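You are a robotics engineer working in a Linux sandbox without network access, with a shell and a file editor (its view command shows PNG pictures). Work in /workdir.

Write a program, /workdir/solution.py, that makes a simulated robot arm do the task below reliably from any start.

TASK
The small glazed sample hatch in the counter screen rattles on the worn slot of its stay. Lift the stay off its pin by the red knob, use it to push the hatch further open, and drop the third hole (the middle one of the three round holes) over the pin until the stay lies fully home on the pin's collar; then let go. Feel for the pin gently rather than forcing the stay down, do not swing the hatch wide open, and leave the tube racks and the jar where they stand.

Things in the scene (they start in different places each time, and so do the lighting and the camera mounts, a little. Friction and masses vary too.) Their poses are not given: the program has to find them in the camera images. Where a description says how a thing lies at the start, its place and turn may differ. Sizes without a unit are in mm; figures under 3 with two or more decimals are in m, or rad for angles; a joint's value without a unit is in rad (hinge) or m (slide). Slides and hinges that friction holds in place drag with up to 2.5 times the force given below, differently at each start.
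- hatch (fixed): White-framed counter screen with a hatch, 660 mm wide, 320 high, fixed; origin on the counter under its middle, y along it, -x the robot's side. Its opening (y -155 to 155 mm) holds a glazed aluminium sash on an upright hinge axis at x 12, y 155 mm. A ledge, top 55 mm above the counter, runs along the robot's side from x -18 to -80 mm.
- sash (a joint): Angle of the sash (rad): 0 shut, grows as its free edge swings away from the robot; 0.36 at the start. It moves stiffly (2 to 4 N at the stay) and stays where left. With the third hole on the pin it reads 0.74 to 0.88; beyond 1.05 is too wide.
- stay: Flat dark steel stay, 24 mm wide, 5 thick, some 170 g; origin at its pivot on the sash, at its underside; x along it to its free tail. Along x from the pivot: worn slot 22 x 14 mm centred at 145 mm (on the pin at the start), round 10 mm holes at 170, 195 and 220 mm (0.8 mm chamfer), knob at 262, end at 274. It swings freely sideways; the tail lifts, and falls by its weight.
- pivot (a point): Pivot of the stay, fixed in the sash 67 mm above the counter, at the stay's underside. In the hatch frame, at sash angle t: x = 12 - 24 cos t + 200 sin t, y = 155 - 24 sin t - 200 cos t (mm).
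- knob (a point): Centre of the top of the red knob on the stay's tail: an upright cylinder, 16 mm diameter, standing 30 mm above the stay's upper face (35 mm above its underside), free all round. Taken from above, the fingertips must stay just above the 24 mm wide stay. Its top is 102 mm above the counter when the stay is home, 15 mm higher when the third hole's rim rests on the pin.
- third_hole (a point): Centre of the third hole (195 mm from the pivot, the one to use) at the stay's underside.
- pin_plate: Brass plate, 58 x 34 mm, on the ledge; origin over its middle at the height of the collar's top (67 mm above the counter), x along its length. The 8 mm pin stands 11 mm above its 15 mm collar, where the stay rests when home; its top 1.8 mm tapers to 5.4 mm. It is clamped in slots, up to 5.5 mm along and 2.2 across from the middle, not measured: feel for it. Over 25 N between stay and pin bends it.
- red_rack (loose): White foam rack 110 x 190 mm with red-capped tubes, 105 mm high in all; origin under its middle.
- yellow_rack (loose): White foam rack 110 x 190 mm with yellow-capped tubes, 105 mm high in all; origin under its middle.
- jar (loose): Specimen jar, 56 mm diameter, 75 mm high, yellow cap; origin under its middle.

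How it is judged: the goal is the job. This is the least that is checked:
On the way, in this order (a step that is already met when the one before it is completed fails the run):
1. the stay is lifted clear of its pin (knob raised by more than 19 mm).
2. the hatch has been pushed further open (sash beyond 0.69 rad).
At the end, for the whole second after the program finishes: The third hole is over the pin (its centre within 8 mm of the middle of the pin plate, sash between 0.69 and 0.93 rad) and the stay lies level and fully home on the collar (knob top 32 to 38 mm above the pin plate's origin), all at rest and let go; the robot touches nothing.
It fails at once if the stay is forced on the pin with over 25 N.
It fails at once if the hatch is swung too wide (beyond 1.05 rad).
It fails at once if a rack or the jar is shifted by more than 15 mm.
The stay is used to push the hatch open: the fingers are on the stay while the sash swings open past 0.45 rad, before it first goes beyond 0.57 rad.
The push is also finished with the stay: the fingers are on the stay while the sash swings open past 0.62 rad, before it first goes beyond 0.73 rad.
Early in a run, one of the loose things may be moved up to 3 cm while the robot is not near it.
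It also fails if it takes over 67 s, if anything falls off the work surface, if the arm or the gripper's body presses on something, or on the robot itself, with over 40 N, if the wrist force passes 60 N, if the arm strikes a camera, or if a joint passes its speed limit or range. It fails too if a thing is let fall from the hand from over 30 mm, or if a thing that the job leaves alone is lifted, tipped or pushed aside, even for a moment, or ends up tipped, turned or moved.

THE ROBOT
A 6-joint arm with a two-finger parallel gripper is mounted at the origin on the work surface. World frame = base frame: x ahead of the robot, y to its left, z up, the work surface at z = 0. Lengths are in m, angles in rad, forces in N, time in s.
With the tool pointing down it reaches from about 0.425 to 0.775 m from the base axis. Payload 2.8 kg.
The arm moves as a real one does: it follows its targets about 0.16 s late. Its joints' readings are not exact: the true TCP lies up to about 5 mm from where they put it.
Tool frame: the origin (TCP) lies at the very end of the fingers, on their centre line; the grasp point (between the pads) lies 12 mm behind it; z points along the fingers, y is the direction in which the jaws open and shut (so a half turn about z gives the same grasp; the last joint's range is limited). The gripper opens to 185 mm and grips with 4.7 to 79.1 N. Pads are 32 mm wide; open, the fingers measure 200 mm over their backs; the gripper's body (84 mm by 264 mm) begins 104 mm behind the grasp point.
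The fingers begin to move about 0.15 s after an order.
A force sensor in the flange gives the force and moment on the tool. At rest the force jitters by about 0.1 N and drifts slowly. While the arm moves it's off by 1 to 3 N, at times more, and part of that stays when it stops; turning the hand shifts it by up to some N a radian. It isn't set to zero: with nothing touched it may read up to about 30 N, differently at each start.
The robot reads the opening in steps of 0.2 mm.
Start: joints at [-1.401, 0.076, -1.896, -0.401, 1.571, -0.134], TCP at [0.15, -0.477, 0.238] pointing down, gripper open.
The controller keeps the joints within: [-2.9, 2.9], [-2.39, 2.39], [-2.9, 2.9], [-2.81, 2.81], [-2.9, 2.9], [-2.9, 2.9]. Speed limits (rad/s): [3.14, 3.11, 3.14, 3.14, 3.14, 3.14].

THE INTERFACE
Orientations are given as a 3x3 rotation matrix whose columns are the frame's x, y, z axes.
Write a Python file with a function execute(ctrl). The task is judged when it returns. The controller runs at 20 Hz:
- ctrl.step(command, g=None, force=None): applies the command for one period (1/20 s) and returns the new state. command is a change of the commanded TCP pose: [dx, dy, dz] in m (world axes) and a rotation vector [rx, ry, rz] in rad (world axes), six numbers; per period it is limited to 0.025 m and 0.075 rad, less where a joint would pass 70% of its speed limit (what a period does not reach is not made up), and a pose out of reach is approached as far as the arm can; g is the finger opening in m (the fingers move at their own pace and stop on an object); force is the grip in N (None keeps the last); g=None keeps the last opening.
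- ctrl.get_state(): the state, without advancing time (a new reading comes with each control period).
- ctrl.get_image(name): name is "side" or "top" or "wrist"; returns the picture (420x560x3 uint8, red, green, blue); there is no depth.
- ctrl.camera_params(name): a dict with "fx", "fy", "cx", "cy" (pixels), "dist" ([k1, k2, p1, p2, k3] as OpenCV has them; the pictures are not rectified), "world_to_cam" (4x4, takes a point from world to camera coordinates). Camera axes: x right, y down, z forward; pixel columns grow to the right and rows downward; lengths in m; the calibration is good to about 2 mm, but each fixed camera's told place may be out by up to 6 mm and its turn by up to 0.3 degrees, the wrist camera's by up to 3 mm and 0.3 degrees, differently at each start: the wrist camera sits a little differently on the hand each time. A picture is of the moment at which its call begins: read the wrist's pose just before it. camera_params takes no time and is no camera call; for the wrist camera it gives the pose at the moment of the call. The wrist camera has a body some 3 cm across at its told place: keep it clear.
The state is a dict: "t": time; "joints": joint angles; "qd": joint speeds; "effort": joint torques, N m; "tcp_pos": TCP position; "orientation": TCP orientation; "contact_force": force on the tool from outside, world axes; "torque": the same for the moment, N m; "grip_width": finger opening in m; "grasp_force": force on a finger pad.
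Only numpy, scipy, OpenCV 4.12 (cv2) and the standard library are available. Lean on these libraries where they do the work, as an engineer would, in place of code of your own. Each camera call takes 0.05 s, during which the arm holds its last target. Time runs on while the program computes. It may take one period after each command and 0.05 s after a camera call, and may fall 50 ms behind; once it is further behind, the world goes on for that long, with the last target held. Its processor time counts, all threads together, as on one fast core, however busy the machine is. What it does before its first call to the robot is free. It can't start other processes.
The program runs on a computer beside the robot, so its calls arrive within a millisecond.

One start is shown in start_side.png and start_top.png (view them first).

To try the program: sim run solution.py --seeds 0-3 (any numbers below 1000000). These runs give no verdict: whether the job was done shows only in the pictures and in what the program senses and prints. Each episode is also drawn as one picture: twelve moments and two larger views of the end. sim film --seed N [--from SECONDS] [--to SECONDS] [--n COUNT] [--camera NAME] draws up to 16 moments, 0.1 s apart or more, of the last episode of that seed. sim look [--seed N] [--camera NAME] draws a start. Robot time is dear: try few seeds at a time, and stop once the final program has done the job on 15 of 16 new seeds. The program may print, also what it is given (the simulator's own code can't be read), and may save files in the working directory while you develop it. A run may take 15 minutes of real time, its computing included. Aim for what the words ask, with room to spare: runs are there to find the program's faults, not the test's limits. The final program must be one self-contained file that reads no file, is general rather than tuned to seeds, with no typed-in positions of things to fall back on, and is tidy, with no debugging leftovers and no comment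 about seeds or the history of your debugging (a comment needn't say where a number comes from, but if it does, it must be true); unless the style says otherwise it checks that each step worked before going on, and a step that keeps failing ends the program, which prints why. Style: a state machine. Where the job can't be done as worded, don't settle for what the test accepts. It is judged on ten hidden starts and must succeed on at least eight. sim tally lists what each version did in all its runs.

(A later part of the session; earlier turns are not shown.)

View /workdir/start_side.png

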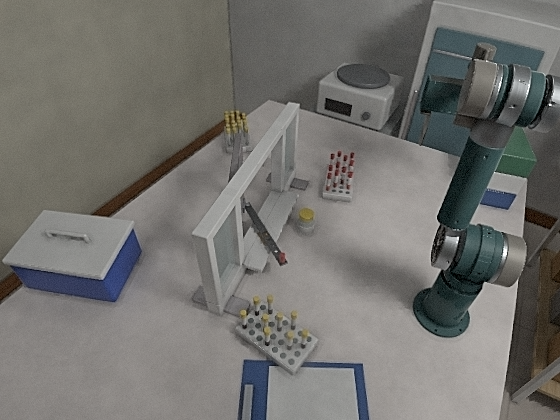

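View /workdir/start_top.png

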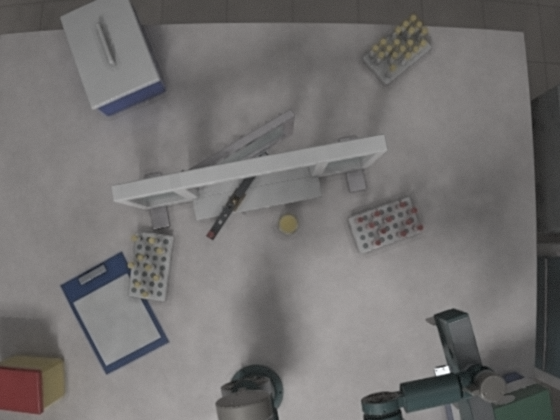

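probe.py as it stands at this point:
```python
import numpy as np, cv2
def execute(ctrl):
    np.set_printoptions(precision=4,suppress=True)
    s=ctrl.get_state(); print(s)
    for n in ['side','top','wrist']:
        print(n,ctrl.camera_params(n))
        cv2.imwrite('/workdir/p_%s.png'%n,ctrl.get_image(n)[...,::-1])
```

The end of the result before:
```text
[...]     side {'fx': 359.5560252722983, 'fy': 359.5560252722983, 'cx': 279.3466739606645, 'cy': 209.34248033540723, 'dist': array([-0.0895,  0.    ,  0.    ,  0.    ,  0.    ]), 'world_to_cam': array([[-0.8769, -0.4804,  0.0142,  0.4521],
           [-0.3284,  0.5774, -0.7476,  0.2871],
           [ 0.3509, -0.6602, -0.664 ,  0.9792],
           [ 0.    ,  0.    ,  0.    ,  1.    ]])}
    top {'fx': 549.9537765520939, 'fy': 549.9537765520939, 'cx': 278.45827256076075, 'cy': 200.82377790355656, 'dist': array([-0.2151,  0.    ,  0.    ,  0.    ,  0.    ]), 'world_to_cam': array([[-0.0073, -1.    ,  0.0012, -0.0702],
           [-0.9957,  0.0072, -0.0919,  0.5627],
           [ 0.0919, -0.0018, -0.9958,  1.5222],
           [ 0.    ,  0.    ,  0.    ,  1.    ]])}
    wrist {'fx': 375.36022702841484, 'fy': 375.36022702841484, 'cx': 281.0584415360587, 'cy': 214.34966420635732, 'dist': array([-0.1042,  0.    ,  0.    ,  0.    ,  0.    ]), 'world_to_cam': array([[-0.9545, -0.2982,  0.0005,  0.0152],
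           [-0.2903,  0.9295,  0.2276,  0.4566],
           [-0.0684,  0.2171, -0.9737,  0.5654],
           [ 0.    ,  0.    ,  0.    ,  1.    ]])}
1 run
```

```bash
cd /workdir; ls pics; for s in 1 2 3 4 5 6; do sim look --seed $s --camera top; done; ls pics
```

View /workdir/p_wrist.png

```text
picture: /workdir/pics/look_1.png
picture: /workdir/pics/look_2.png
picture: /workdir/pics/look_3.png
picture: /workdir/pics/look_4.png
picture: /workdir/pics/look_5.png
picture: /workdir/pics/look_6.png
look_1.png
look_2.png
look_3.png
look_4.png
look_5.png
look_6.png
```

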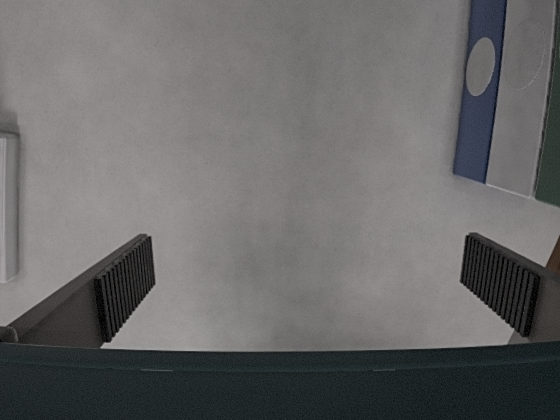

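```bash
cd /workdir; python3 -c "
import cv2,numpy as np
im=[cv2.imread('pics/look_%d.png'%i) for i in range(1,7)]
print(im[0].shape)
cv2.imwrite('m.png',np.vstack([np.hstack(im[:3]),np.hstack(im[3:])]))"
```

View /workdir/m.png

```text
(420, 560, 3)
```

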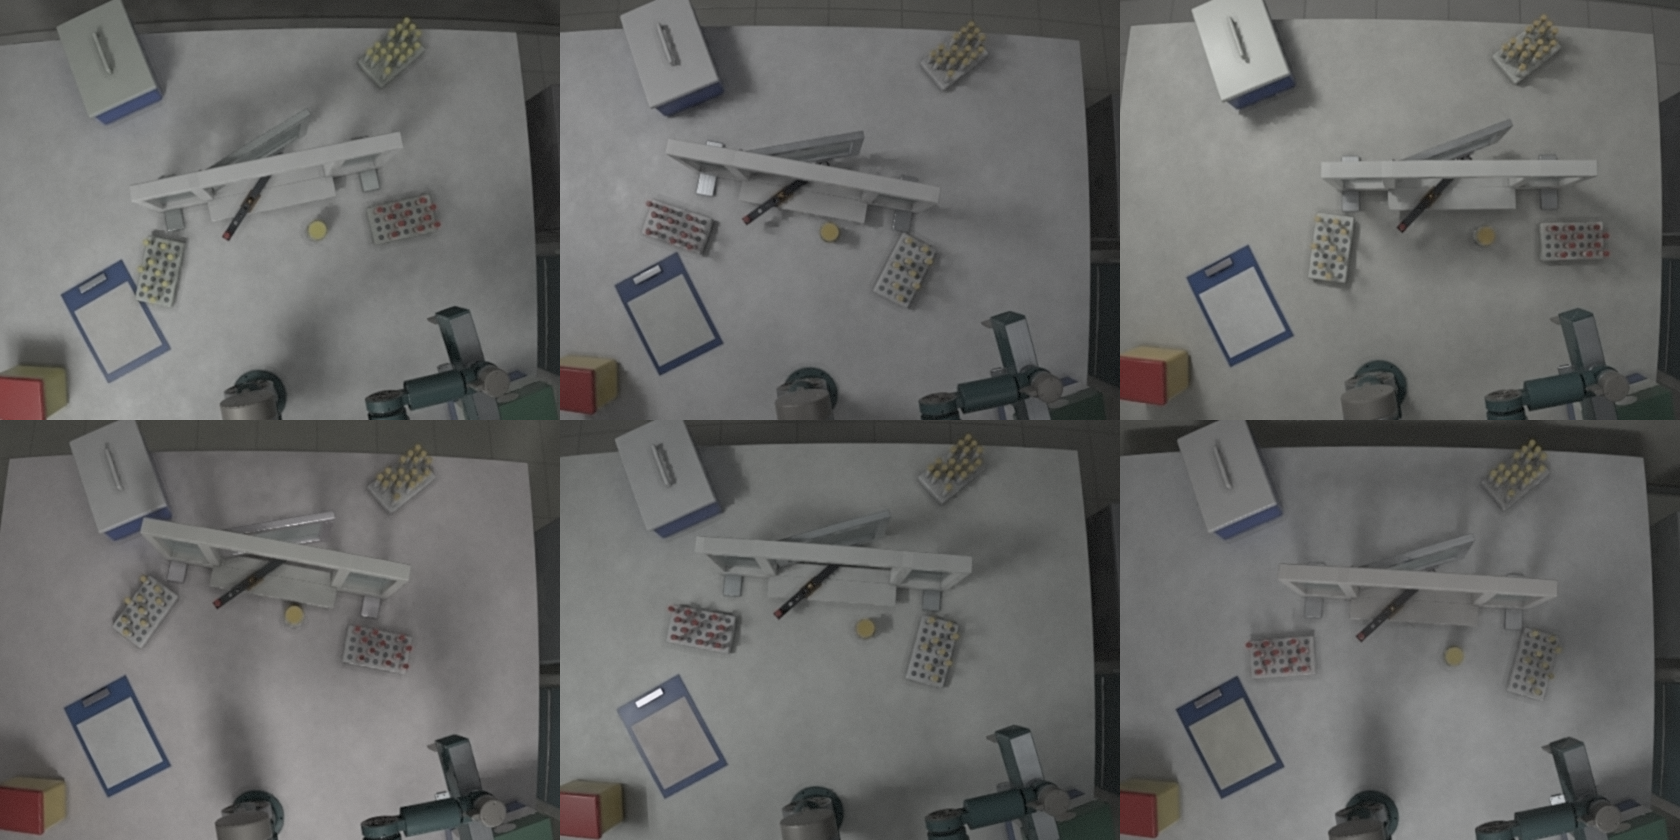

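```bash
cd /workdir; mkdir -p d; cat > probe.py <<'E'
import numpy as np, cv2, pickle, glob
def execute(ctrl):
    s=ctrl.get_state()
    d={n:(ctrl.camera_params(n),ctrl.get_image(n)) for n in ['top','side']}
    k='%08x'%(abs(hash(float(s['contact_force'][0])))%2**32)
    pickle.dump(d,open('/workdir/d/top_%s.pkl'%k,'wb')); print(k)
E
sim run probe.py --seeds 0-5 | grep -v peaks
cat > rect.py <<'E'
import numpy as np, cv2, pickle, glob
def project(c,P):
    T=np.array(c['world_to_cam']);q=P@T[:3,:3].T+T[:3,3]
    x=q[...,:2]/q[...,2:];r=(x**2).sum(-1,keepdims=True)
    return x*(1+c['dist'][0]*r)*[c['fx'],c['fy']]+[c['cx'],c['cy']]
rows=[]
for f in sorted(glob.glob('d/top_*'))[:6]:
    c,im=pickle.load(open(f,'rb'))['top']
    X,Y=np.meshgrid(np.arange(.85,.3,-.0015),np.arange(.45,-.45,-.0015),indexing='ij')
    uv=project(c,np.stack([X,Y,X*0+.072],-1)).astype('f4')
    rows.append(cv2.remap(im,uv,None,cv2.INTER_CUBIC)[...,::-1])
cv2.imwrite('m.png',np.vstack([np.hstack(rows[:3]),np.hstack(rows[3:])]))
E
python3 rect.py
```

View /workdir/m.png

```text
seed 0: ran (1.4 s)
  printed:
    026ce007
seed 1: ran (1.4 s)
  printed:
    85763001
seed 2: ran (1.4 s)
  printed:
    1bdf3700
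seed 3: ran (1.4 s)
  printed:
    6fc30806
seed 4: ran (1.4 s)
  printed:
    d827a010
seed 5: ran (1.4 s)
  printed:
    57f45002
6 run
```

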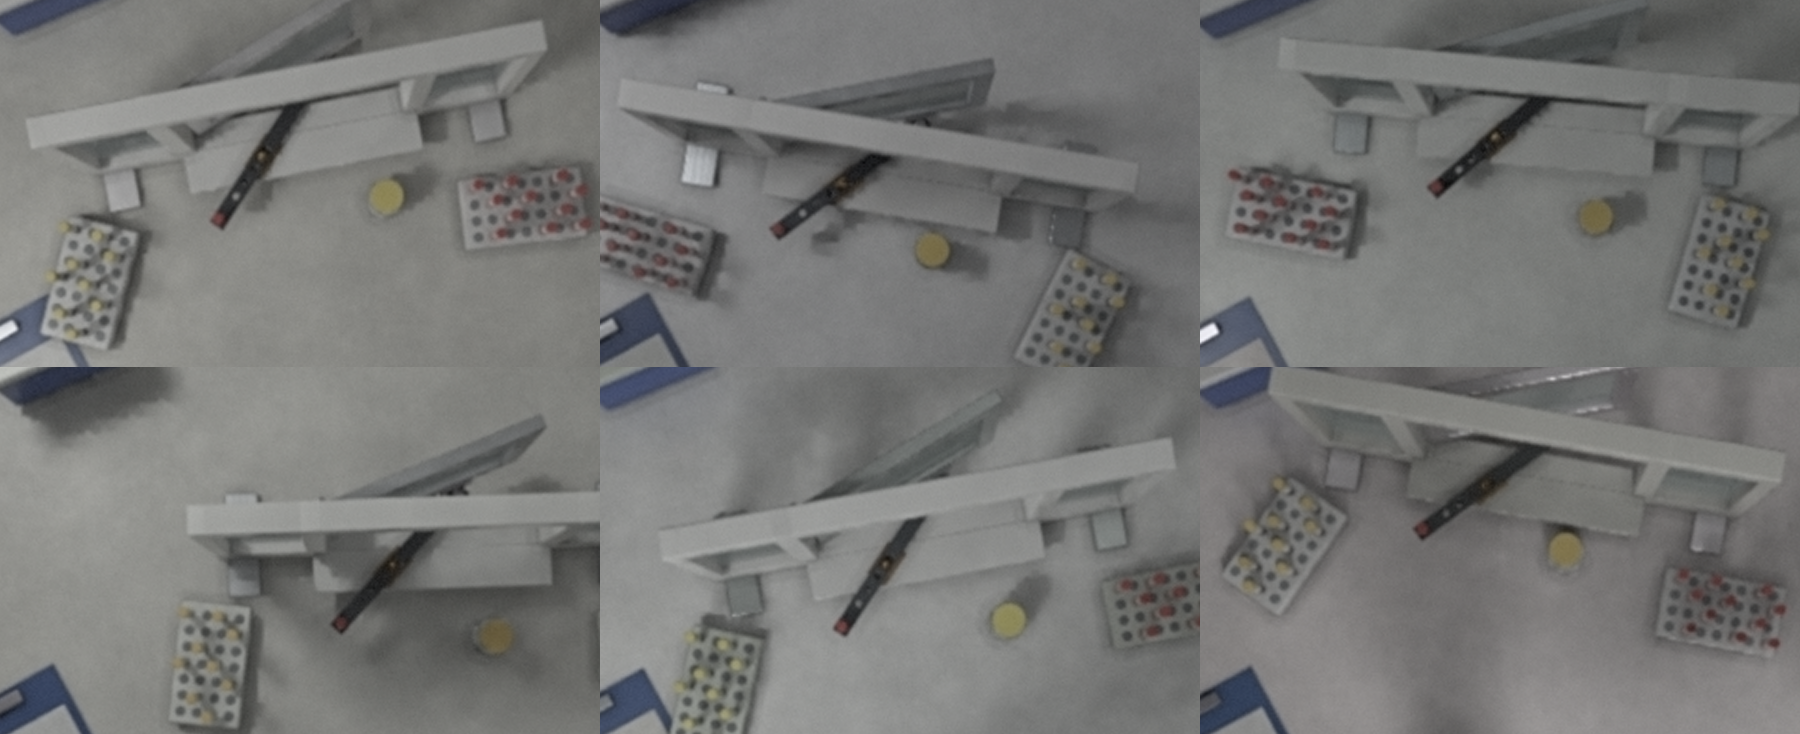

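```bash
cd /workdir; cat > base.py <<'E'
import cv2
import numpy as np
from scipy.ndimage import map_coordinates
from scipy.optimize import brentq, least_squares
from scipy.spatial.transform import Rotation

cv2.setNumThreads(1)
UP = np.array([0.0, 0.0, 1.0])
DT = 0.05
SASH_START = 0.36
STAY_Z = 0.067
STAY_THICK = 0.005
KNOB_X = 0.262
KNOB_H = 0.035
SCREEN_H = 0.320
SCREEN_HALF = 0.018

class StepFailed(Exception):
    pass

def heading(a):
    return np.array([np.cos(a), np.sin(a)])
def turn(v, a):
    c, s = np.cos(a), np.sin(a)
    return np.asarray(v) @ np.array([[c, s], [-s, c]])
def pivot_in_hatch(t):
    return np.array([0.012 - 0.024*np.cos(t) + 0.2*np.sin(t), 0.155 - 0.024*np.sin(t) - 0.2*np.cos(t)])
def at_height(xy, z):
    xy = np.asarray(xy, float)
    return np.concatenate([xy, np.full(xy.shape[:-1] + (1,), z)], -1)

class View:
    def __init__(self, params, image):
        self.image = image
        self.K = np.array([[params["fx"], 0, params["cx"]], [0, params["fy"], params["cy"]], [0, 0, 1]])
        self.dist = np.asarray(params["dist"], float)
        T = np.asarray(params["world_to_cam"])
        self.R, self.t = T[:3, :3], T[:3, 3]
        self.eye = -self.R.T @ self.t
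    def project(self, pts):
        pts = np.asarray(pts, float)
        uv, _ = cv2.projectPoints(pts.reshape(-1, 3), cv2.Rodrigues(self.R)[0], self.t, self.K, self.dist)
        return uv.reshape(pts.shape[:-1] + (2,))
    def on_plane(self, uv, z):
        n = cv2.undistortPoints(np.asarray(uv, float).reshape(-1, 1, 2), self.K, self.dist).reshape(-1, 2)
        ray = at_height(n, 1.0) @ self.R
        return (self.eye + ray * ((z - self.eye[2]) / ray[:, 2:]))[:, :2].reshape(np.shape(uv))
    def patch(self, origin, ex, ey, size):
        """Picture of a plane: pixel (col, row) shows origin + col * ex + row * ey."""
        H = np.column_stack([self.R @ ex, self.R @ ey, self.R @ origin + self.t])
        mx, my = cv2.initUndistortRectifyMap(self.K, self.dist, np.linalg.inv(H), np.eye(3), size, cv2.CV_32FC1)
        return cv2.remap(self.image, mx, my, cv2.INTER_LINEAR, borderMode=cv2.BORDER_REPLICATE).astype(np.float32)

def redness(rgb):
    rgb = rgb.astype(np.float32)
    return (rgb[..., 0] - rgb[..., 1] - np.abs(rgb[..., 1] - rgb[..., 2])) / (rgb[..., 0] + 20)

def find_stay_from_above(view):
    red = redness(cv2.GaussianBlur(view.image, (0, 0), 0.8))
    _, _, stats, centres = cv2.connectedComponentsWithStats((red > 0.15).astype(np.uint8))
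    grey = np.log(view.image.mean(2) + 10)
    angles = np.radians(np.arange(-110, 50, 2.0))
    along, across = np.meshgrid(np.arange(0.016, 0.15, 0.006), [-0.024, -0.007, 0.007, 0.024], indexing="ij")
    fan = np.array([turn(np.stack([along, across], -1), a) for a in angles])
    found=[]
    for area, uv in zip(stats[1:, cv2.CC_STAT_AREA], centres[1:]):
        if not 6 <= area <= 120: continue
        knob = view.on_plane(uv, STAY_Z + KNOB_H)
        o=view.project(at_height(knob+[[0,0],[.1,0],[0,.1]],STAY_Z+STAY_THICK))
        px = o[0]+fan@((o[1:]-o[0])/.1)
        g = map_coordinates(grey, [px[..., 1], px[..., 0]], order=1, mode="nearest")
        contrast = np.minimum(g[..., 0], g[..., 3]) - np.maximum(g[..., 1], g[..., 2])
        score = np.minimum(contrast, 0.8).mean(1)
        found.append((score.max(), knob, angles[score.argmax()], area))
    found.sort(key=lambda f:-f[0])
    return found

def find_screen_yaw(view, pivot, stay_yaw):
    step=0.002
    def rail(yaw):
        o = pivot - turn(pivot_in_hatch(SASH_START), yaw)
        ex, ey = at_height(heading(yaw), 0), at_height(heading(yaw + np.pi/2), 0)
        g = view.patch(at_height(o, SCREEN_H) - 0.05*ex - 0.30*ey, step*ex, 3*step*ey, (51, 101)).mean(2)
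        d = np.clip(np.gradient(np.log(g+10), axis=1),-.1,.1).mean(0)
        w = round(2*SCREEN_HALF/step)
        s = d[:-w] - d[w:]
        return s.max(), (s.argmax()+w/2)*step-.05
    yaws = stay_yaw + np.radians(np.arange(20, 70, 1.0))
    y0 = max(yaws, key=lambda y: rail(y)[0])
    ys = y0+np.radians(np.arange(-1,1.01,.2))
    y0 = max(ys, key=lambda y: rail(y)[0])
    return y0, rail(y0)
E
cat > t1.py <<'E'
from base import *
import pickle,glob,time
for f in sorted(glob.glob('d/top_*')):
    v=View(*pickle.load(open(f,'rb'))['top']);t=time.time()
    r=find_stay_from_above(v)
    s,k,a,ar=r[0]
    y,q=find_screen_yaw(v,k+KNOB_X*heading(a),a)
    print(round(s,2),round(r[1][0],2),k.round(3),ar,np.degrees([a,y,y-a]).round(1),np.round(q,3),round(time.time()-t,3))
E
python3 t1.py
```

```text
0.67 0.04 [0.52  0.118] 41 [-32.  11.  43.] [ 0.139 -0.002] 0.028
0.64 0.03 [0.505 0.179] 23 [-52.   -9.4  42.6] [ 0.167 -0.004] 0.025
0.69 0.01 [0.567 0.092] 37 [-48.  -5.  43.] [ 0.113 -0.004] 0.025
0.61 -0.0 [ 0.466 -0.061] 32 [-42.   2.  44.] [0.161 0.002] 0.027
0.73 0.0 [0.461 0.084] 40 [-32.   10.4  42.4] [ 0.117 -0.006] 0.025
0.55 0.01 [0.603 0.112] 43 [-52.  -10.4  41.6] [ 0.099 -0.008] 0.024
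```

```bash
cd /workdir; cat base.py > probe.py; cat >> probe.py <<'E'
import pickle
def hand(yaw,tilt):
    return Rotation.from_euler('ZYX',[yaw,-tilt,np.pi])
def execute(ctrl):
    np.set_printoptions(precision=4,suppress=True)
    s=ctrl.get_state(); p=np.array(s['tcp_pos']); R=Rotation.from_matrix(s['orientation'])
    key='%04d'%(abs(s['contact_force'][0])*1e4%1e4); print(key)
    def move(p1,R1,v=.25,w=.8):
        nonlocal p,R
        d=p1-p; r=(R1*R.inv()).as_rotvec()
        n=max(2,int(np.ceil(1.5*max(np.linalg.norm(d)/v,np.linalg.norm(r)/w)/DT)))
        u=np.linspace(0,1,n+1); u=u*u*(3-2*u)
        for du in np.diff(u): ctrl.step(np.r_[d*du,r*du],g=.06)
        p,R=p1,R1
    def wait(n):
        for i in range(n): s=ctrl.step(np.zeros(6))
        return s
    v=View(ctrl.camera_params('top'),ctrl.get_image('top'))
    _,k,a,_=find_stay_from_above(v)[0]
    y,_=find_screen_yaw(v,k+KNOB_X*heading(a),a)
    print(k,a,y)
    Rg=hand(a+np.radians(20),np.radians(12))
    move(np.array([.33,-.3,.36]),hand(-.75,0))
    move(at_height(k-.02*heading(y),.36),Rg)
    out=[]
    for z in [.22,.16,.125]:
        move(at_height(k,z),Rg,v=.15)
        for i in range(4):
            s=wait(4); print(z,s['t'],s['tcp_pos']-p,(Rotation.from_matrix(s['orientation'])*R.inv()).as_rotvec(),s['contact_force'])
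        print(s['joints'])
        out.append((ctrl.camera_params('wrist'),ctrl.get_image('wrist'),s))
    pickle.dump((k,a,y,out),open('/workdir/d/w_%s.pkl'%key,'wb'))
E
sim run probe.py --seeds 1,2; ls pics d
python3 -c "
import pickle,glob,cv2,numpy as np
cv2.imwrite('m.png',np.vstack([np.hstack([o[1] for o in pickle.load(open(f,'rb'))[3]]) for f in sorted(glob.glob('d/w_*'))])[...,::-1])"
```

View /workdir/m.png

```text
seed 1: ran (10.45 s)
  peaks (forces smoothed over 0.04 s; joint_speed as a share of its limit): {'wrist_N': 1.47, 'joint_speed': 0.22}
  printed:
    9340
    [0.4607 0.0835] -0.5585053606381855 0.18151424220741028
    0.22 5.8 [ 0.0003 -0.0006  0.0013] [-0.0005 -0.002  -0.0004] [  2.842  -10.0787  -4.727 ]
    0.22 6.0 [ 0.0004 -0.0005  0.0014] [-0.0005 -0.0032 -0.0001] [  1.8196 -10.1826  -4.6833]
    0.22 6.2 [ 0.0002 -0.0005  0.0012] [-0.0006 -0.0028 -0.    ] [ 2.2594 -9.6521 -4.7198]
    0.22 6.4 [ 0.0001 -0.0005  0.0008] [-0.0006 -0.0019 -0.    ] [ 1.936  -9.8033 -4.8053]
    [ 0.0702 -0.0369 -2.2944 -0.8901  1.5126  0.2737]
    0.16 7.3 [-0.0006 -0.0005  0.0001] [-0.0009  0.0016 -0.    ] [  2.3821 -10.0421  -5.6427]
    0.16 7.5 [ 0.0004 -0.0005  0.0012] [-0.0006 -0.0027 -0.    ] [ 2.1622 -9.6787 -4.8506]
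    0.16 7.7 [ 0.0004 -0.0005  0.0012] [-0.0006 -0.0029 -0.    ] [ 2.4344 -9.9571 -5.0434]
    0.16 7.9 [ 0.     -0.0005  0.0009] [-0.0006 -0.002  -0.    ] [ 2.6368 -9.8684 -4.8273]
    [ 0.0702  0.1375 -2.428  -1.1982  1.5126  0.2737]
    0.125 8.5 [-0.0011 -0.0006 -0.0002] [-0.001   0.0034 -0.    ] [ 2.9686 -9.7139 -5.2947]
    0.125 8.7 [ 0.0004 -0.0005  0.0013] [-0.0005 -0.0029 -0.    ] [ 2.2873 -9.7179 -5.0928]
    0.125 8.9 [ 0.0005 -0.0004  0.0014] [-0.0005 -0.0033 -0.    ] [ 2.4857 -9.522  -4.8097]
    0.125 9.1 [ 0.0001 -0.0005  0.0011] [-0.0006 -0.0026 -0.    ] [ 2.4543 -9.8688 -5.1593]
    [ 0.0702  0.2723 -2.4884 -1.394   1.5126  0.2737]
seed 2: ran (11.1 s)
  peaks (forces smoothed over 0.04 s; joint_speed as a share of its limit): {'wrist_N': 1.45, 'joint_speed': 0.21}
  printed:
    5389
    [0.505  0.1785] -0.9075712110370514 -0.16406094968746698
    0.22 6.45 [0.     0.     0.0013] [-0.0025 -0.0023  0.0004] [ -0.9401  -4.1219 -18.9387]
    0.22 6.65 [ 0.0003 -0.0004  0.0014] [-0.0014 -0.0028 -0.0002] [ -1.0718  -4.1861 -19.3052]
    0.22 6.85 [ 0.0002 -0.0005  0.0012] [-0.0012 -0.0023 -0.0003] [ -0.5298  -4.3377 -19.0452]
    0.22 7.05 [ 0.0002 -0.0005  0.0009] [-0.0013 -0.0017 -0.0002] [ -0.7082  -4.4341 -18.9516]
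    [ 0.2969  0.161  -2.0161 -0.7461  1.4115  0.8444]
    0.16 7.95 [-0.0005 -0.0007  0.0003] [-0.0021  0.001  -0.0001] [ -0.8397  -4.6824 -19.0495]
    0.16 8.15 [ 0.0003 -0.0005  0.0011] [-0.0011 -0.0021 -0.0001] [ -0.1958  -4.1921 -18.8276]
    0.16 8.35 [ 0.0003 -0.0005  0.0011] [-0.0011 -0.0022 -0.0001] [ -0.4443  -4.1623 -18.7091]
    0.16 8.55 [ 0.0001 -0.0005  0.0009] [-0.0012 -0.0018 -0.0001] [ -0.7079  -4.3192 -19.2625]
    [ 0.2969  0.286  -2.1322 -0.9874  1.4115  0.8443]
    0.125 9.15 [-0.0009 -0.0008  0.0001] [-0.0025  0.0025 -0.0001] [ -0.3932  -5.0331 -19.9462]
    0.125 9.35 [ 0.0003 -0.0005  0.0012] [-0.0011 -0.0022 -0.0001] [ -0.4237  -4.3354 -19.4569]
    0.125 9.55 [ 0.0003 -0.0004  0.0012] [-0.001  -0.0024 -0.0001] [ -0.8586  -4.3601 -19.2536]
    0.125 9.75 [ 0.0003 -0.0003  0.0012] [-0.0006 -0.0023 -0.0001] [ -0.7997  -4.486  -19.0396]
    [ 0.2969  0.3776 -2.1834 -1.1307  1.412   0.8443]
seed 1 drawn, picture: /workdir/pics/film_9_1.png
seed 2 drawn, picture: /workdir/pics/film_9_2.png
2 run
d:
top_026ce007.pkl
top_1bdf3700.pkl
top_57f45002.pkl
top_6fc30806.pkl
top_85763001.pkl
top_d827a010.pkl
w_5389.pkl
w_9340.pkl

pics:
film_9_1.png
film_9_2.png
look_1.png
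look_2.png
look_3.png
look_4.png
look_5.png
look_6.png
```

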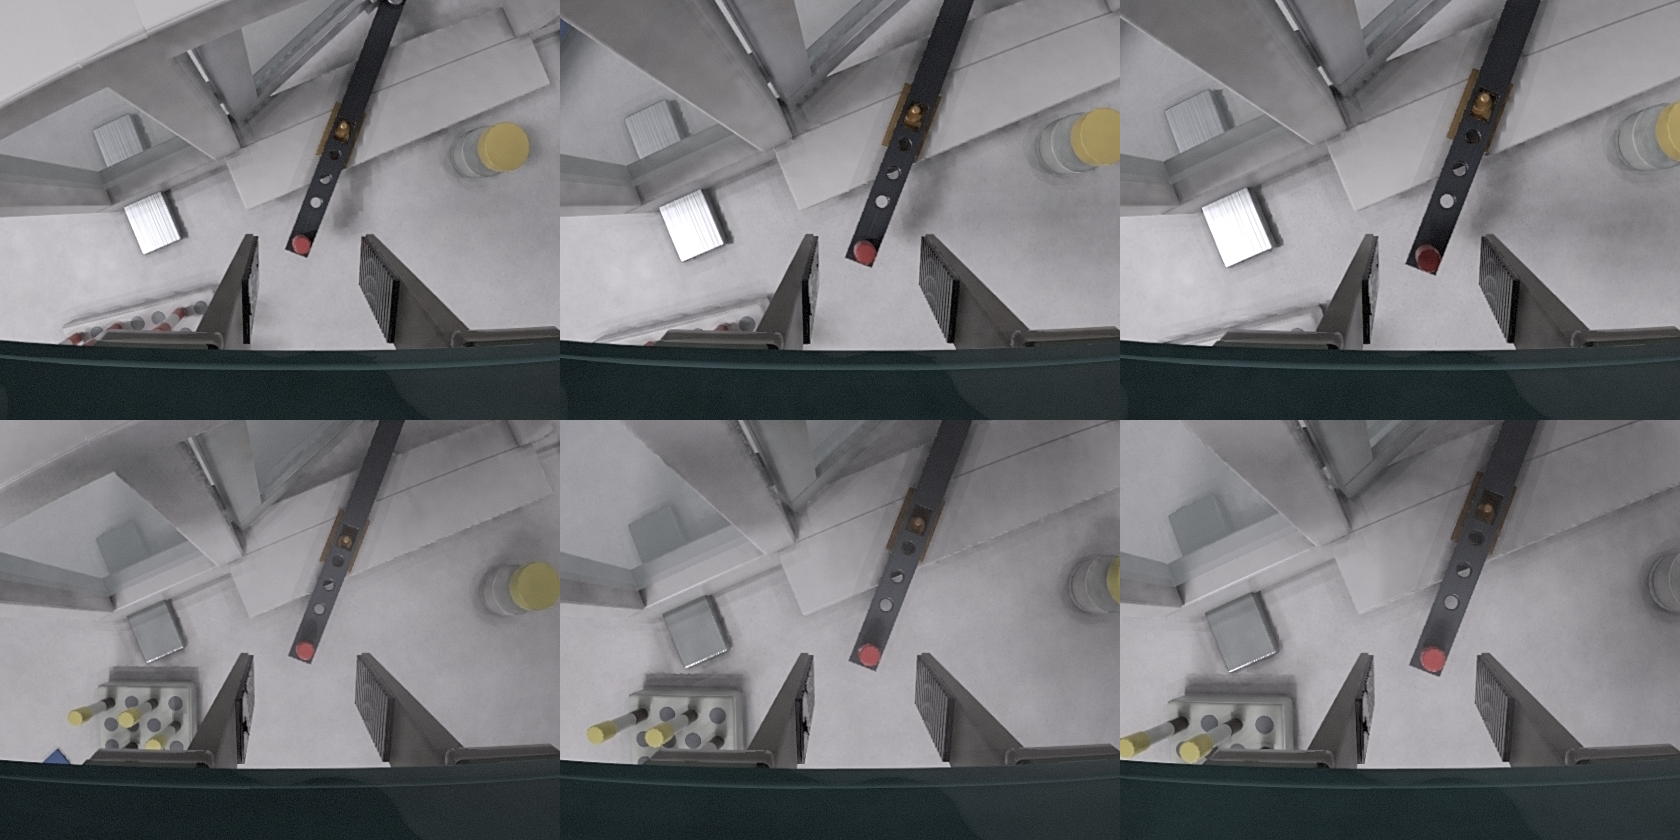

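```bash
cd /workdir; cat > t2.py <<'E'
from base import *
import pickle,glob
rows=[]
for f in sorted(glob.glob('d/w_*')):
    k,a,y,out=pickle.load(open(f,'rb'))
    for c,im,s in out[1:]:
        v=View(c,im); ex=-at_height(heading(a),0); ey=np.cross(ex,UP)
        print(s['orientation'].T@(v.eye-s['tcp_pos']))
        o=at_height(k,.072)-.18*ex-.03*ey
        rows.append(v.patch(o,ex*.00015,ey*.00015,(1400,400))[40:360])
cv2.imwrite('m.png',np.vstack(rows)[...,::-1]*1.4)
E
python3 t2.py
```

View /workdir/m.png

View /workdir/pics/film_9_1.png

```text
[ 0.07337549 -0.0148209  -0.20903582]
[ 0.07337521 -0.01482065 -0.20903564]
[ 0.0733735  -0.014818   -0.20903922]
[ 0.07337396 -0.01481758 -0.20904011]
[ WARN:0@0.266] global loadsave.cpp:1063 imwrite_ Unsupported depth image for selected encoder is fallbacked to CV_8U.
```

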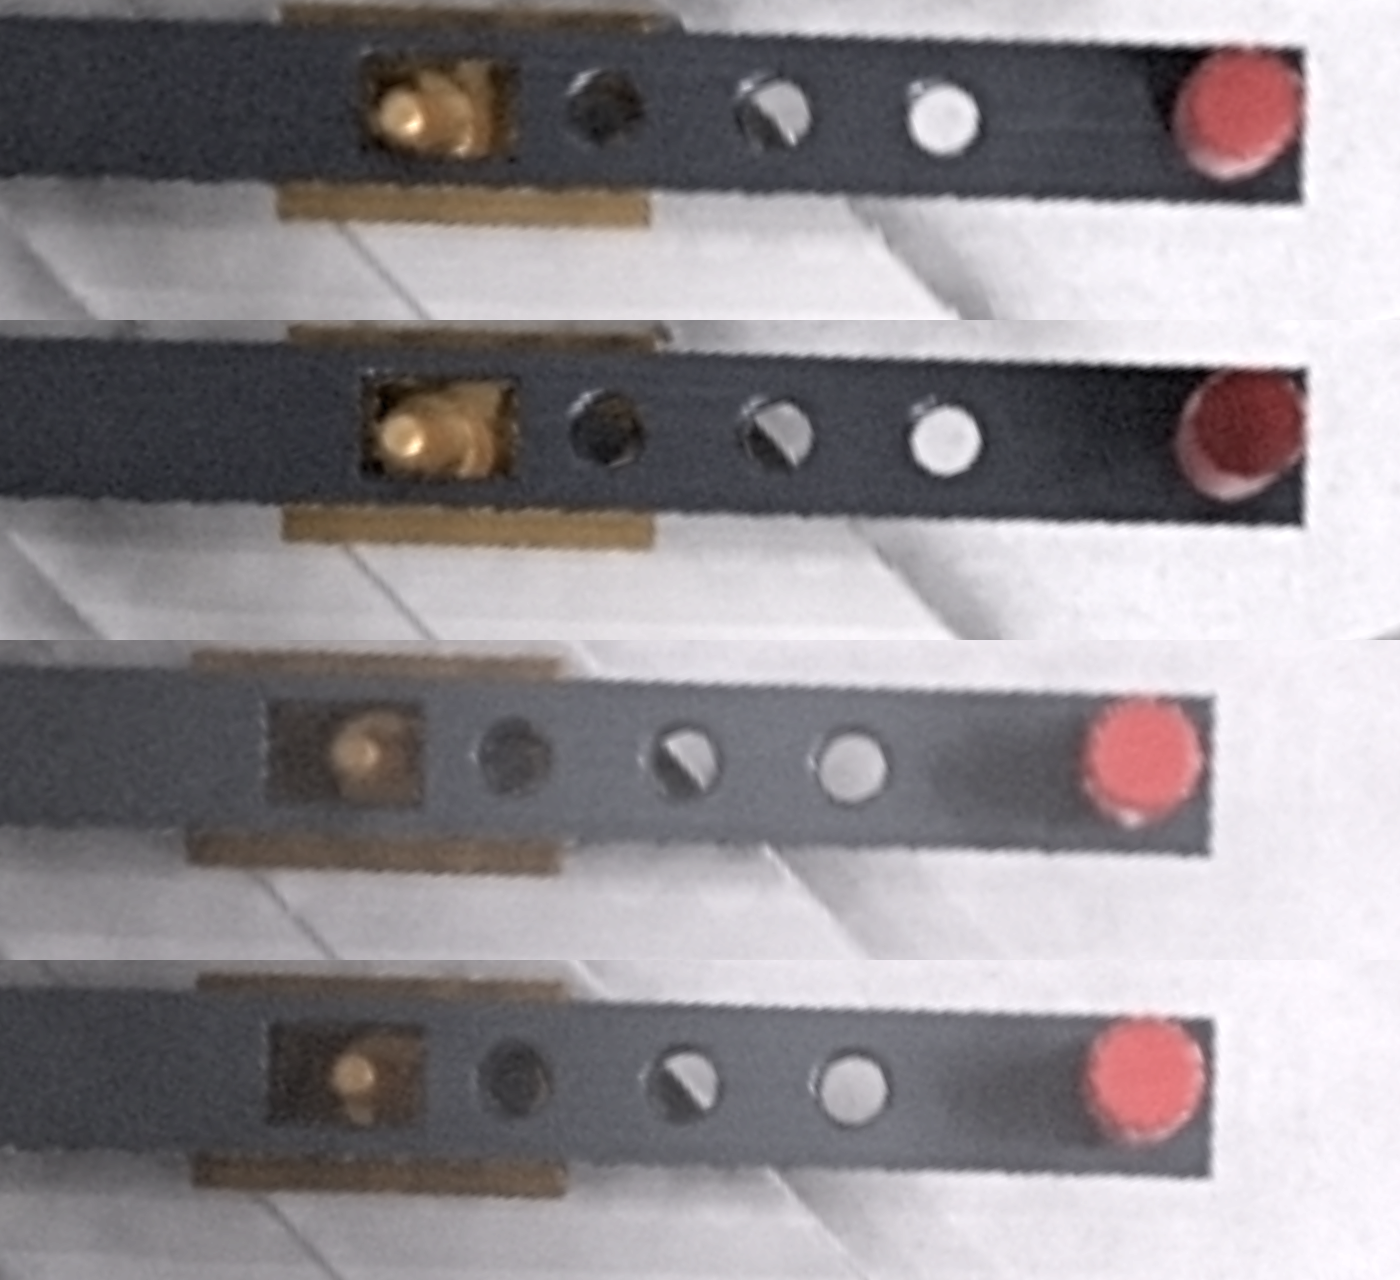

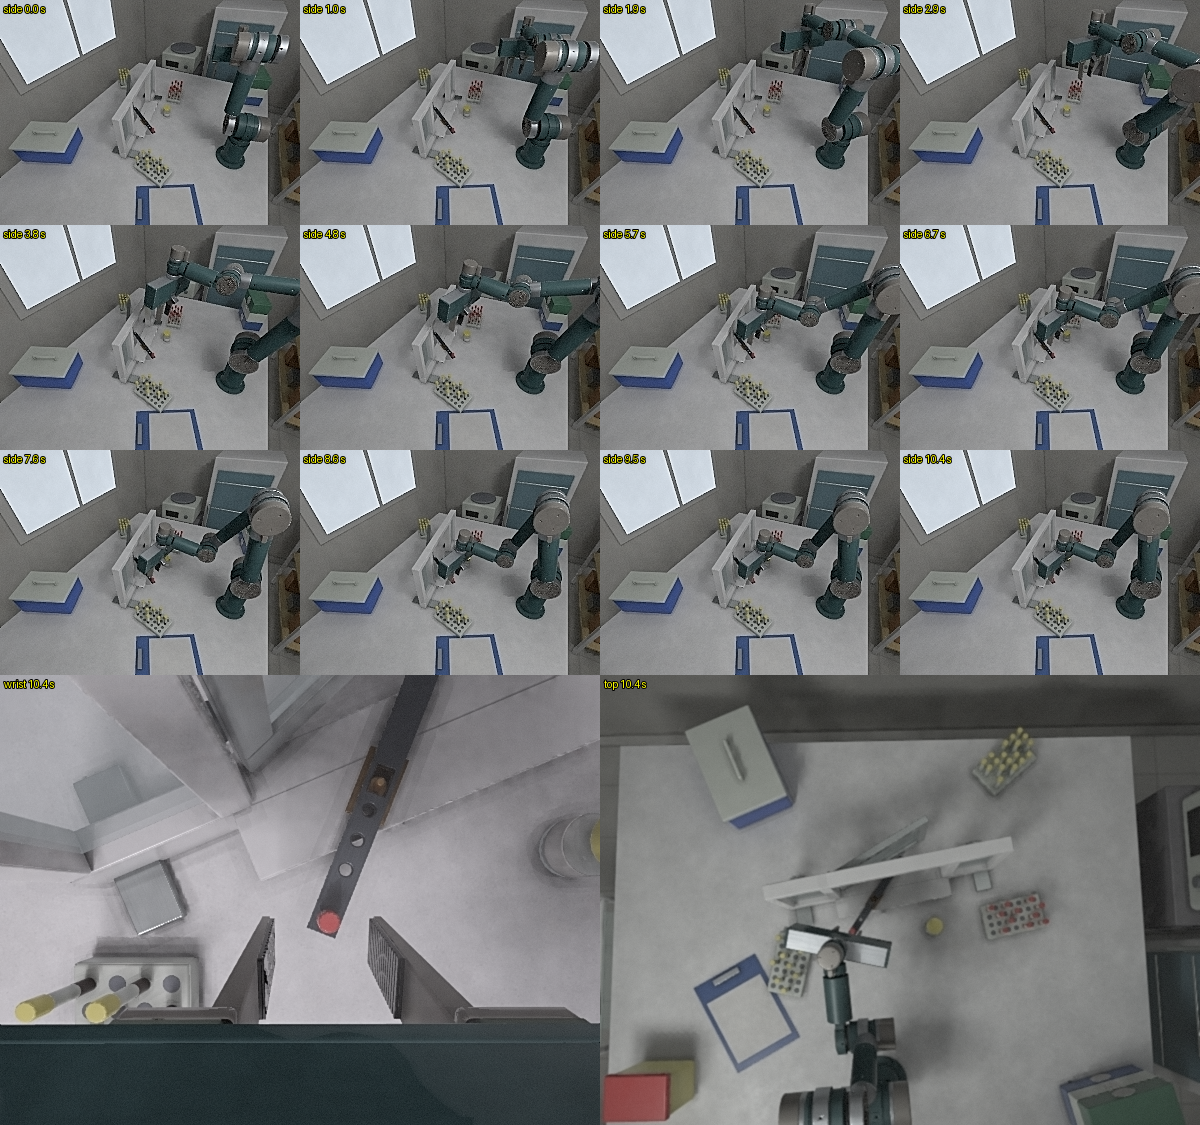

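```bash
cd /workdir; cat > part2.py <<'E'

HOLES_X = (0.170, 0.195, 0.220)
HOLE_X=0.195
STAY_HALF = 0.012
SLOT_X=.145

class Stay:
    """Pose of the stay: its pivot in plan, the heading from tail to pivot, and the tail's lift."""
    def __init__(self, pivot, yaw, lift=0.0):
        self.pivot, self.yaw, self.lift = np.asarray(pivot, float), yaw, lift
        self.rotation = Rotation.from_euler("ZY", [yaw + np.pi, -np.arcsin(lift / KNOB_X)])
    def point(self, x, y=0.0, z=0.0):
        return at_height(self.pivot, STAY_Z) + self.rotation.apply([x, y, z])

def peak(values, axis_values):
    i = int(np.clip(np.argmax(values), 1, len(values) - 2))
    a, b, c = values[i-1:i+2]
    return axis_values[i] + (axis_values[1]-axis_values[0]) * np.clip((a - c) / (2*(a - 2*b + c) - 1e-9),-1,1)

def stay_patch(view, stay, x0, x1, half, step):
    xs, ys = np.arange(x0, x1, step), np.arange(-half, half+step/2, step)
    ex, ey, _ = stay.rotation.as_matrix().T
    rgb = view.patch(stay.point(x0, -half, STAY_THICK/2), step*ex, step*ey, (len(xs), len(ys)))
    return xs, ys, rgb

def fit_stay(view, guess, reach):
    step = 0.0004
    xs, ys, rgb = stay_patch(view, guess, 0.05, 0.24, reach + 0.02, step)
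    grey = cv2.blur(rgb.mean(2), (10, 1))
    slope = np.gradient(cv2.GaussianBlur(np.log(grey+10), (0, 0), 1.0), axis=0)
    w = round(2*STAY_HALF/step)
    pts=[]
    for c in range(5, len(xs), 10):
        pair = np.minimum(-slope[:-w, c], slope[w:, c])
        r = pair.argmax()
        if pair[r] > 0.03 and 4<=r<len(pair)-5:
            a, b = slice(r-4, r+5), slice(r+w-4, r+w+5)
            pts.append((xs[c], (peak(-slope[a, c], ys[a]) + peak(slope[b, c], ys[b]))/2))
    if len(pts) < 12: raise StepFailed("edges")
    pts=np.array(pts)
    m,b,_,_=theilslopes(pts[:,1],pts[:,0],method="joint")
    good=np.abs(m*pts[:,0]+b-pts[:,1])<0.0006
    m,b=np.polyfit(*pts[good].T,1)
    stay = Stay(guess.point(0,b)[:2], guess.yaw+np.arctan(m), guess.lift)
    xs, ys, rgb = stay_patch(view, stay, 0.13, 0.26, 0.008, step)
    g = cv2.GaussianBlur(np.log(rgb.mean(2)+10), (0,0), 1.0)
    shifts=np.arange(-reach,reach,0.0002)
    ang=np.linspace(0,2*np.pi,32,endpoint=False)
    def ring(r):
        x = shifts[:,None,None]+np.array(HOLES_X)[:,None]+r*np.cos(ang)
        y = np.broadcast_to(r*np.sin(ang),x.shape)
        return map_coordinates(g,[(y-ys[0])/step,(x-xs[0])/step],order=1,mode='nearest')
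    score=np.tanh((ring(0.004)-ring(0.0054))/.4).mean((1,2))
    d=peak(score,shifts)
    print('  fit',good.sum(),len(pts),'score %.2f'%score.max(),'d %.1f lat %.1f yaw %.2f'%(d*1e3,(m*HOLE_X+b)*1e3,np.degrees(m)))
    return Stay(stay.point(d)[:2],stay.yaw,stay.lift)
E
sed -i 's/^from scipy.spatial/from scipy.stats import theilslopes\nfrom scipy.spatial/' base.py
cat base.py part2.py > lib.py
cat > t3.py <<'E'
from lib import *
import pickle,glob,time
for f in sorted(glob.glob('d/w_*')):
    k,a,y,out=pickle.load(open(f,'rb'))
    for c,im,s in out:
        v=View(c,im);t=time.time()
        red=redness(cv2.GaussianBlur(im,(0,0),1))
        st=fit_stay(v,Stay(k+KNOB_X*heading(a),a),.016)
        print(st.point(KNOB_X).round(4),st.pivot.round(4),time.time()-t)
E
python3 t3.py
cat lib.py > probe.py; cat >> probe.py <<'E'
import pickle
def hand(yaw,tilt):
    return Rotation.from_euler('ZYX',[yaw,-tilt,np.pi])
def execute(ctrl):
    np.set_printoptions(precision=2,suppress=True)
    s=ctrl.get_state(); p=np.array(s['tcp_pos']); R=Rotation.from_matrix(s['orientation'])
    key='%04d'%(abs(s['contact_force'][0])*1e4%1e4); print(key)
    log=[];out=[];tag=['a']
    def go(p1,R1,g=None,f=None):
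        nonlocal p,R,s
        s=ctrl.step(np.r_[p1-p,(R1*R.inv()).as_rotvec()],g=g,force=f);p,R=p1,R1
        log.append((tag[0],p,s)); return s
    def ease(T):
        u=np.linspace(0,1,max(2,int(T/DT))+1)[1:]; return u*u*(3-2*u)
    def move(p1,R1,v=.25,w=.8):
        p0,R0=p,R; d=p1-p; r=(R1*R.inv()).as_rotvec()
        for u in ease(1.5*max(np.linalg.norm(d)/v,np.linalg.norm(r)/w)): go(p0+u*d,Rotation.from_rotvec(u*r)*R0)
    def wait(n): return np.mean([go(p,R)['contact_force'] for i in range(n)][-4:],0)
    def look(st):
        c=ctrl.camera_params('wrist');im=ctrl.get_image('wrist');out.append((tag[0],c,im,s,st.pivot,st.yaw,st.lift));return View(c,im)
    v=View(ctrl.camera_params('top'),ctrl.get_image('top'))
    _,k,a,_=find_stay_from_above(v)[0]
    y,_=find_screen_yaw(v,k+KNOB_X*heading(a),a)
    st=Stay(k+KNOB_X*heading(a),a)
    Rg=hand(a+np.radians(20),np.radians(12))
    go(p,R,.05,5)
    move(np.array([.33,-.3,.36]),hand(-.75,0))
    move(at_height(k-.02*heading(y),.36),Rg)
    move(at_height(k,.13),Rg);wait(12)
    st=fit_stay(look(st),st,.018)
    Rg=hand(st.yaw+np.radians(20),np.radians(12))
    tg=st.point(KNOB_X,0,.027)+Rg.apply([0,0,.012])
    go(p,R,.034)
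    move(tg+.045*UP,Rg,.05);move(tg,Rg,.05);tag[0]='close';f0=wait(14)
    st=fit_stay(look(st),st,.006)
    for g in np.r_[np.arange(.028,.012,-.0007),[.012]*8]:
        e=s['contact_force']-f0; ay=R.apply([0,1,0]); fy=e@ay
        go(p+ay*np.clip((fy-np.clip(fy,-1,1))*.0001,-.0005,.0005),R,g)
    print('closed',s['grip_width'],s['grasp_force'],s['contact_force']-f0,(p-tg)*1e3)
    tag[0]='tight'
    for f in [10,15,20,25,30,35,40]: go(p,R,0.,f)
    print(wait(8)-f0,s['grip_width'],s['grasp_force'])
    st=fit_stay(look(st),st,.006)
    hp=st.rotation.inv().apply(p-st.point(0));hR=st.rotation.inv()*R
    def put(x): return go(x.point(*hp),x.rotation*hR)
    pin=st.point(SLOT_X)[:2]; o=st.pivot-turn(pivot_in_hatch(SASH_START),y)
    piv=lambda t:o+turn(pivot_in_hatch(t),y)
    t1=brentq(lambda t:np.linalg.norm(piv(t)-pin)-HOLE_X,.4,1.1)
    yaw1=np.arctan2(*(piv(t1)-pin)[::-1]);print('t1',t1)
    cur=np.array([SASH_START,st.yaw,0])
    def carry(to,T):
        nonlocal cur
        for u in ease(T):
            q=cur+u*(np.array(to)-cur); x=Stay(piv(q[0]),q[1],q[2]); put(x)
        cur=np.array(to); return x
    tag[0]='lift';x=carry([SASH_START,st.yaw,.028],1.5);print(wait(10)-f0);fit_stay(look(x),x,.006)
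    tag[0]='push';x=carry([t1,yaw1+.13,.028],4);print(wait(12)-f0);fit_stay(look(x),x,.006)
    tag[0]='low';x=carry([t1,yaw1+.13,.020],.6);print(wait(12)-f0);fit_stay(look(x),x,.006)
    tag[0]='over';x=carry([t1,yaw1,.020],1.2);f1=wait(14);print(f1-f0);fit_stay(look(x),x,.006)
    tag[0]='down'
    for l in np.arange(.02,-.004,-.0002):
        x=Stay(piv(t1),yaw1,l);put(x)
        if np.linalg.norm(s['contact_force']-f1)>4.5:break
    print('lift',l,wait(10)-f1);look(x)
    pickle.dump((log,out),open('/workdir/d/g_%s.pkl'%key,'wb'))
E
sim run probe.py --seeds 1,2,3
```

```text
  fit 35 42 score 0.27 d 4.4 lat 7.5 yaw -1.36
[0.4977 0.1783 0.067 ] [ 0.6541 -0.0319] 0.011995553970336914
  fit 36 44 score 0.32 d 4.1 lat 7.3 yaw -1.37
[0.4981 0.1783 0.067 ] [ 0.6545 -0.032 ] 0.007584810256958008
  fit 32 41 score 0.36 d 4.5 lat 7.1 yaw -1.34
[0.498  0.1786 0.067 ] [ 0.6544 -0.0315] 0.0061380863189697266
  fit 33 41 score 0.26 d 14.6 lat 6.0 yaw -1.50
[0.4464 0.088  0.067 ] [ 0.6649 -0.0566] 0.006045103073120117
  fit 32 40 score 0.30 d 14.7 lat 5.5 yaw -1.52
[0.4466 0.0884 0.067 ] [ 0.665  -0.0563] 0.005643129348754883
  fit 31 38 score 0.34 d 14.7 lat 5.3 yaw -1.51
[0.4466 0.0886 0.067 ] [ 0.6651 -0.056 ] 0.00594329833984375
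seed 1: stopped at 14.45 s: the force at the wrist passed 60 N (14.45 s)
  peaks (forces smoothed over 0.04 s; joint_speed as a share of its limit): {'wrist_N': 60.25, 'joint_speed': 0.38}
  printed:
    9340
      fit 28 35 score 0.32 d 14.7 lat 5.4 yaw -1.48
      fit 18 27 score 0.28 d -0.2 lat -0.5 yaw 0.04
    closed 0.011935 0.015409650513902307 [-0.59  0.14 -0.28] [0. 0. 0.]
    [-0.39 -0.    0.03] 0.000434 0.03443037159740925
      fit 18 26 score 0.30 d 0.1 lat -2.7 yaw -0.63
    t1 0.8219790682500543
    [-5.27  3.7  -0.53]
      fit 24 31 score 0.36 d 2.5 lat -1.7 yaw -0.55
seed 2: ran (23.4 s)
  peaks (forces smoothed over 0.04 s; joint_speed as a share of its limit): {'wrist_N': 11.35, 'joint_speed': 0.31}
  printed:
    5389
      fit 35 44 score 0.25 d 4.4 lat 7.2 yaw -1.38
      fit 28 37 score 0.37 d -0.3 lat -0.3 yaw 0.07
    closed 0.015841 4.996405765414238 [ 1.79 -2.2   3.87] [1.62 2.46 0.  ]
    [ 1.95 -5.04  1.31] 0.015406999999999999 39.99122142791748
      fit 28 38 score 0.37 d 0.1 lat 0.3 yaw 0.08
    t1 0.8153003939884556
    [ 3.66 -7.15 -2.3 ]
      fit 39 47 score 0.80 d 1.6 lat 0.8 yaw -0.33
    [-4.8   0.34 -0.69]
      fit 38 47 score 0.89 d 1.1 lat 1.2 yaw -1.19
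    [ 4.3  -1.43 -2.19]
      fit 38 47 score 0.89 d -1.4 lat 1.3 yaw -0.41
    [ 3.25 -3.47 -2.18]
      fit 38 38 score 0.46 d 0.4 lat 1.1 yaw -1.01
    lift 0.01860000000000001 [-0.85 -0.1   0.35]
seed 3: ran (23.25 s)
  peaks (forces smoothed over 0.04 s; joint_speed as a share of its limit): {'wrist_N': 9.0, 'joint_speed': 0.39}
  printed:
    4374
      fit 30 40 score 0.30 d 0.1 lat -1.6 yaw 0.09
      fit 26 34 score 0.41 d 0.3 lat -0.1 yaw 0.06
    closed 0.015841 4.996270313858986 [-0.05  1.54 -0.47] [0.08 0.2  0.  ]
    [ 2.02 -1.32 -1.27] 0.015406999999999999 39.99077260494232
      fit 8 37 score 0.40 d -0.2 lat 2.1 yaw 0.28
    t1 0.8126957500574732
    [-3.78  3.05 -0.99]
      fit 36 38 score 0.45 d 1.7 lat -0.4 yaw -0.26
    [-5.05  0.33 -0.54]
      fit 37 38 score 0.82 d 0.5 lat 0.2 yaw -0.11
    [ 5.64 -0.29 -2.52]
      fit 37 38 score 0.75 d -0.9 lat -0.0 yaw 0.23
    [ 4.65 -1.88 -2.67]
      fit 33 36 score 0.22 d -0.7 lat 0.5 yaw 0.27
    lift 0.013200000000000042 [-4.9   0.76 11.19]
seed 1 drawn, picture: /workdir/pics/film_12_1.png
seed 2 drawn, picture: /workdir/pics/film_12_2.png
seed 3 drawn, picture: /workdir/pics/film_12_3.png
3 run
```

```bash
cd /workdir; cat > t4.py <<'E'
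from lib import *
import pickle,glob,sys
import matplotlib; matplotlib.use('Agg'); import matplotlib.pyplot as plt
fs=sorted(glob.glob('d/g_*'))
fig,ax=plt.subplots(2*len(fs),1,figsize=(16,12))
for i,f in enumerate(fs):
    log,out=pickle.load(open(f,'rb'))
    L=[l for l in log if l[0]!='a'];t=[l[2]['t'] for l in L]
    F=np.array([l[2]['contact_force'] for l in L]);ax[2*i].plot(t,F-F[12]);ax[2*i].grid()
    ax[2*i+1].plot(t[3:],1e3*(np.array([l[2]['tcp_pos'] for l in L])[3:]-np.array([l[1] for l in L])[:-3]));ax[2*i+1].grid()
    for a,b in zip(L,L[1:]):
        if a[0]!=b[0]: ax[2*i].axvline(b[2]['t']);ax[2*i].text(b[2]['t'],5,b[0])
plt.tight_layout();plt.savefig('f.png')
E
python3 t4.py; python3 -c "
import pickle,glob,cv2,numpy as np
cv2.imwrite('m.png',np.vstack([np.hstack([pickle.load(open(f,'rb'))[1][i][2] for i in (2,5,6)]) for f in sorted(glob.glob('d/g_*'))])[...,::-1])"
```

View /workdir/m.png

View /workdir/f.png

```text
Traceback (most recent call last):
  File "/workdir/t4.py", line 3, in <module>
    import matplotlib; matplotlib.use('Agg'); import matplotlib.pyplot as plt
    ^^^^^^^^^^^^^^^^^
ModuleNotFoundError: No module named 'matplotlib'
```

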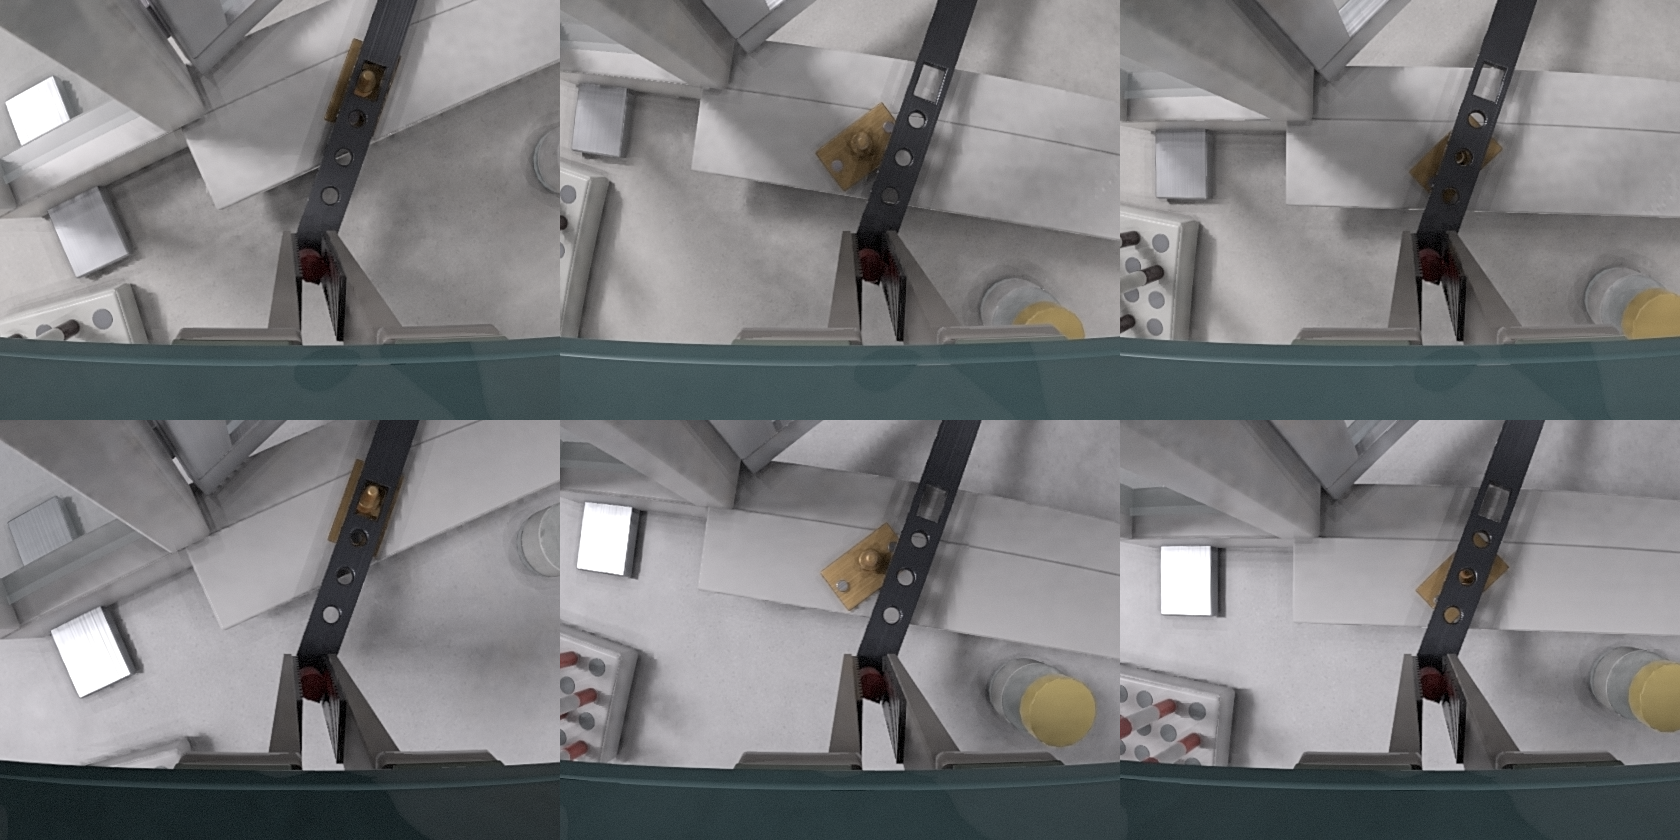

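```text
The path /workdir/f.png does not exist. Please provide a valid path.
```

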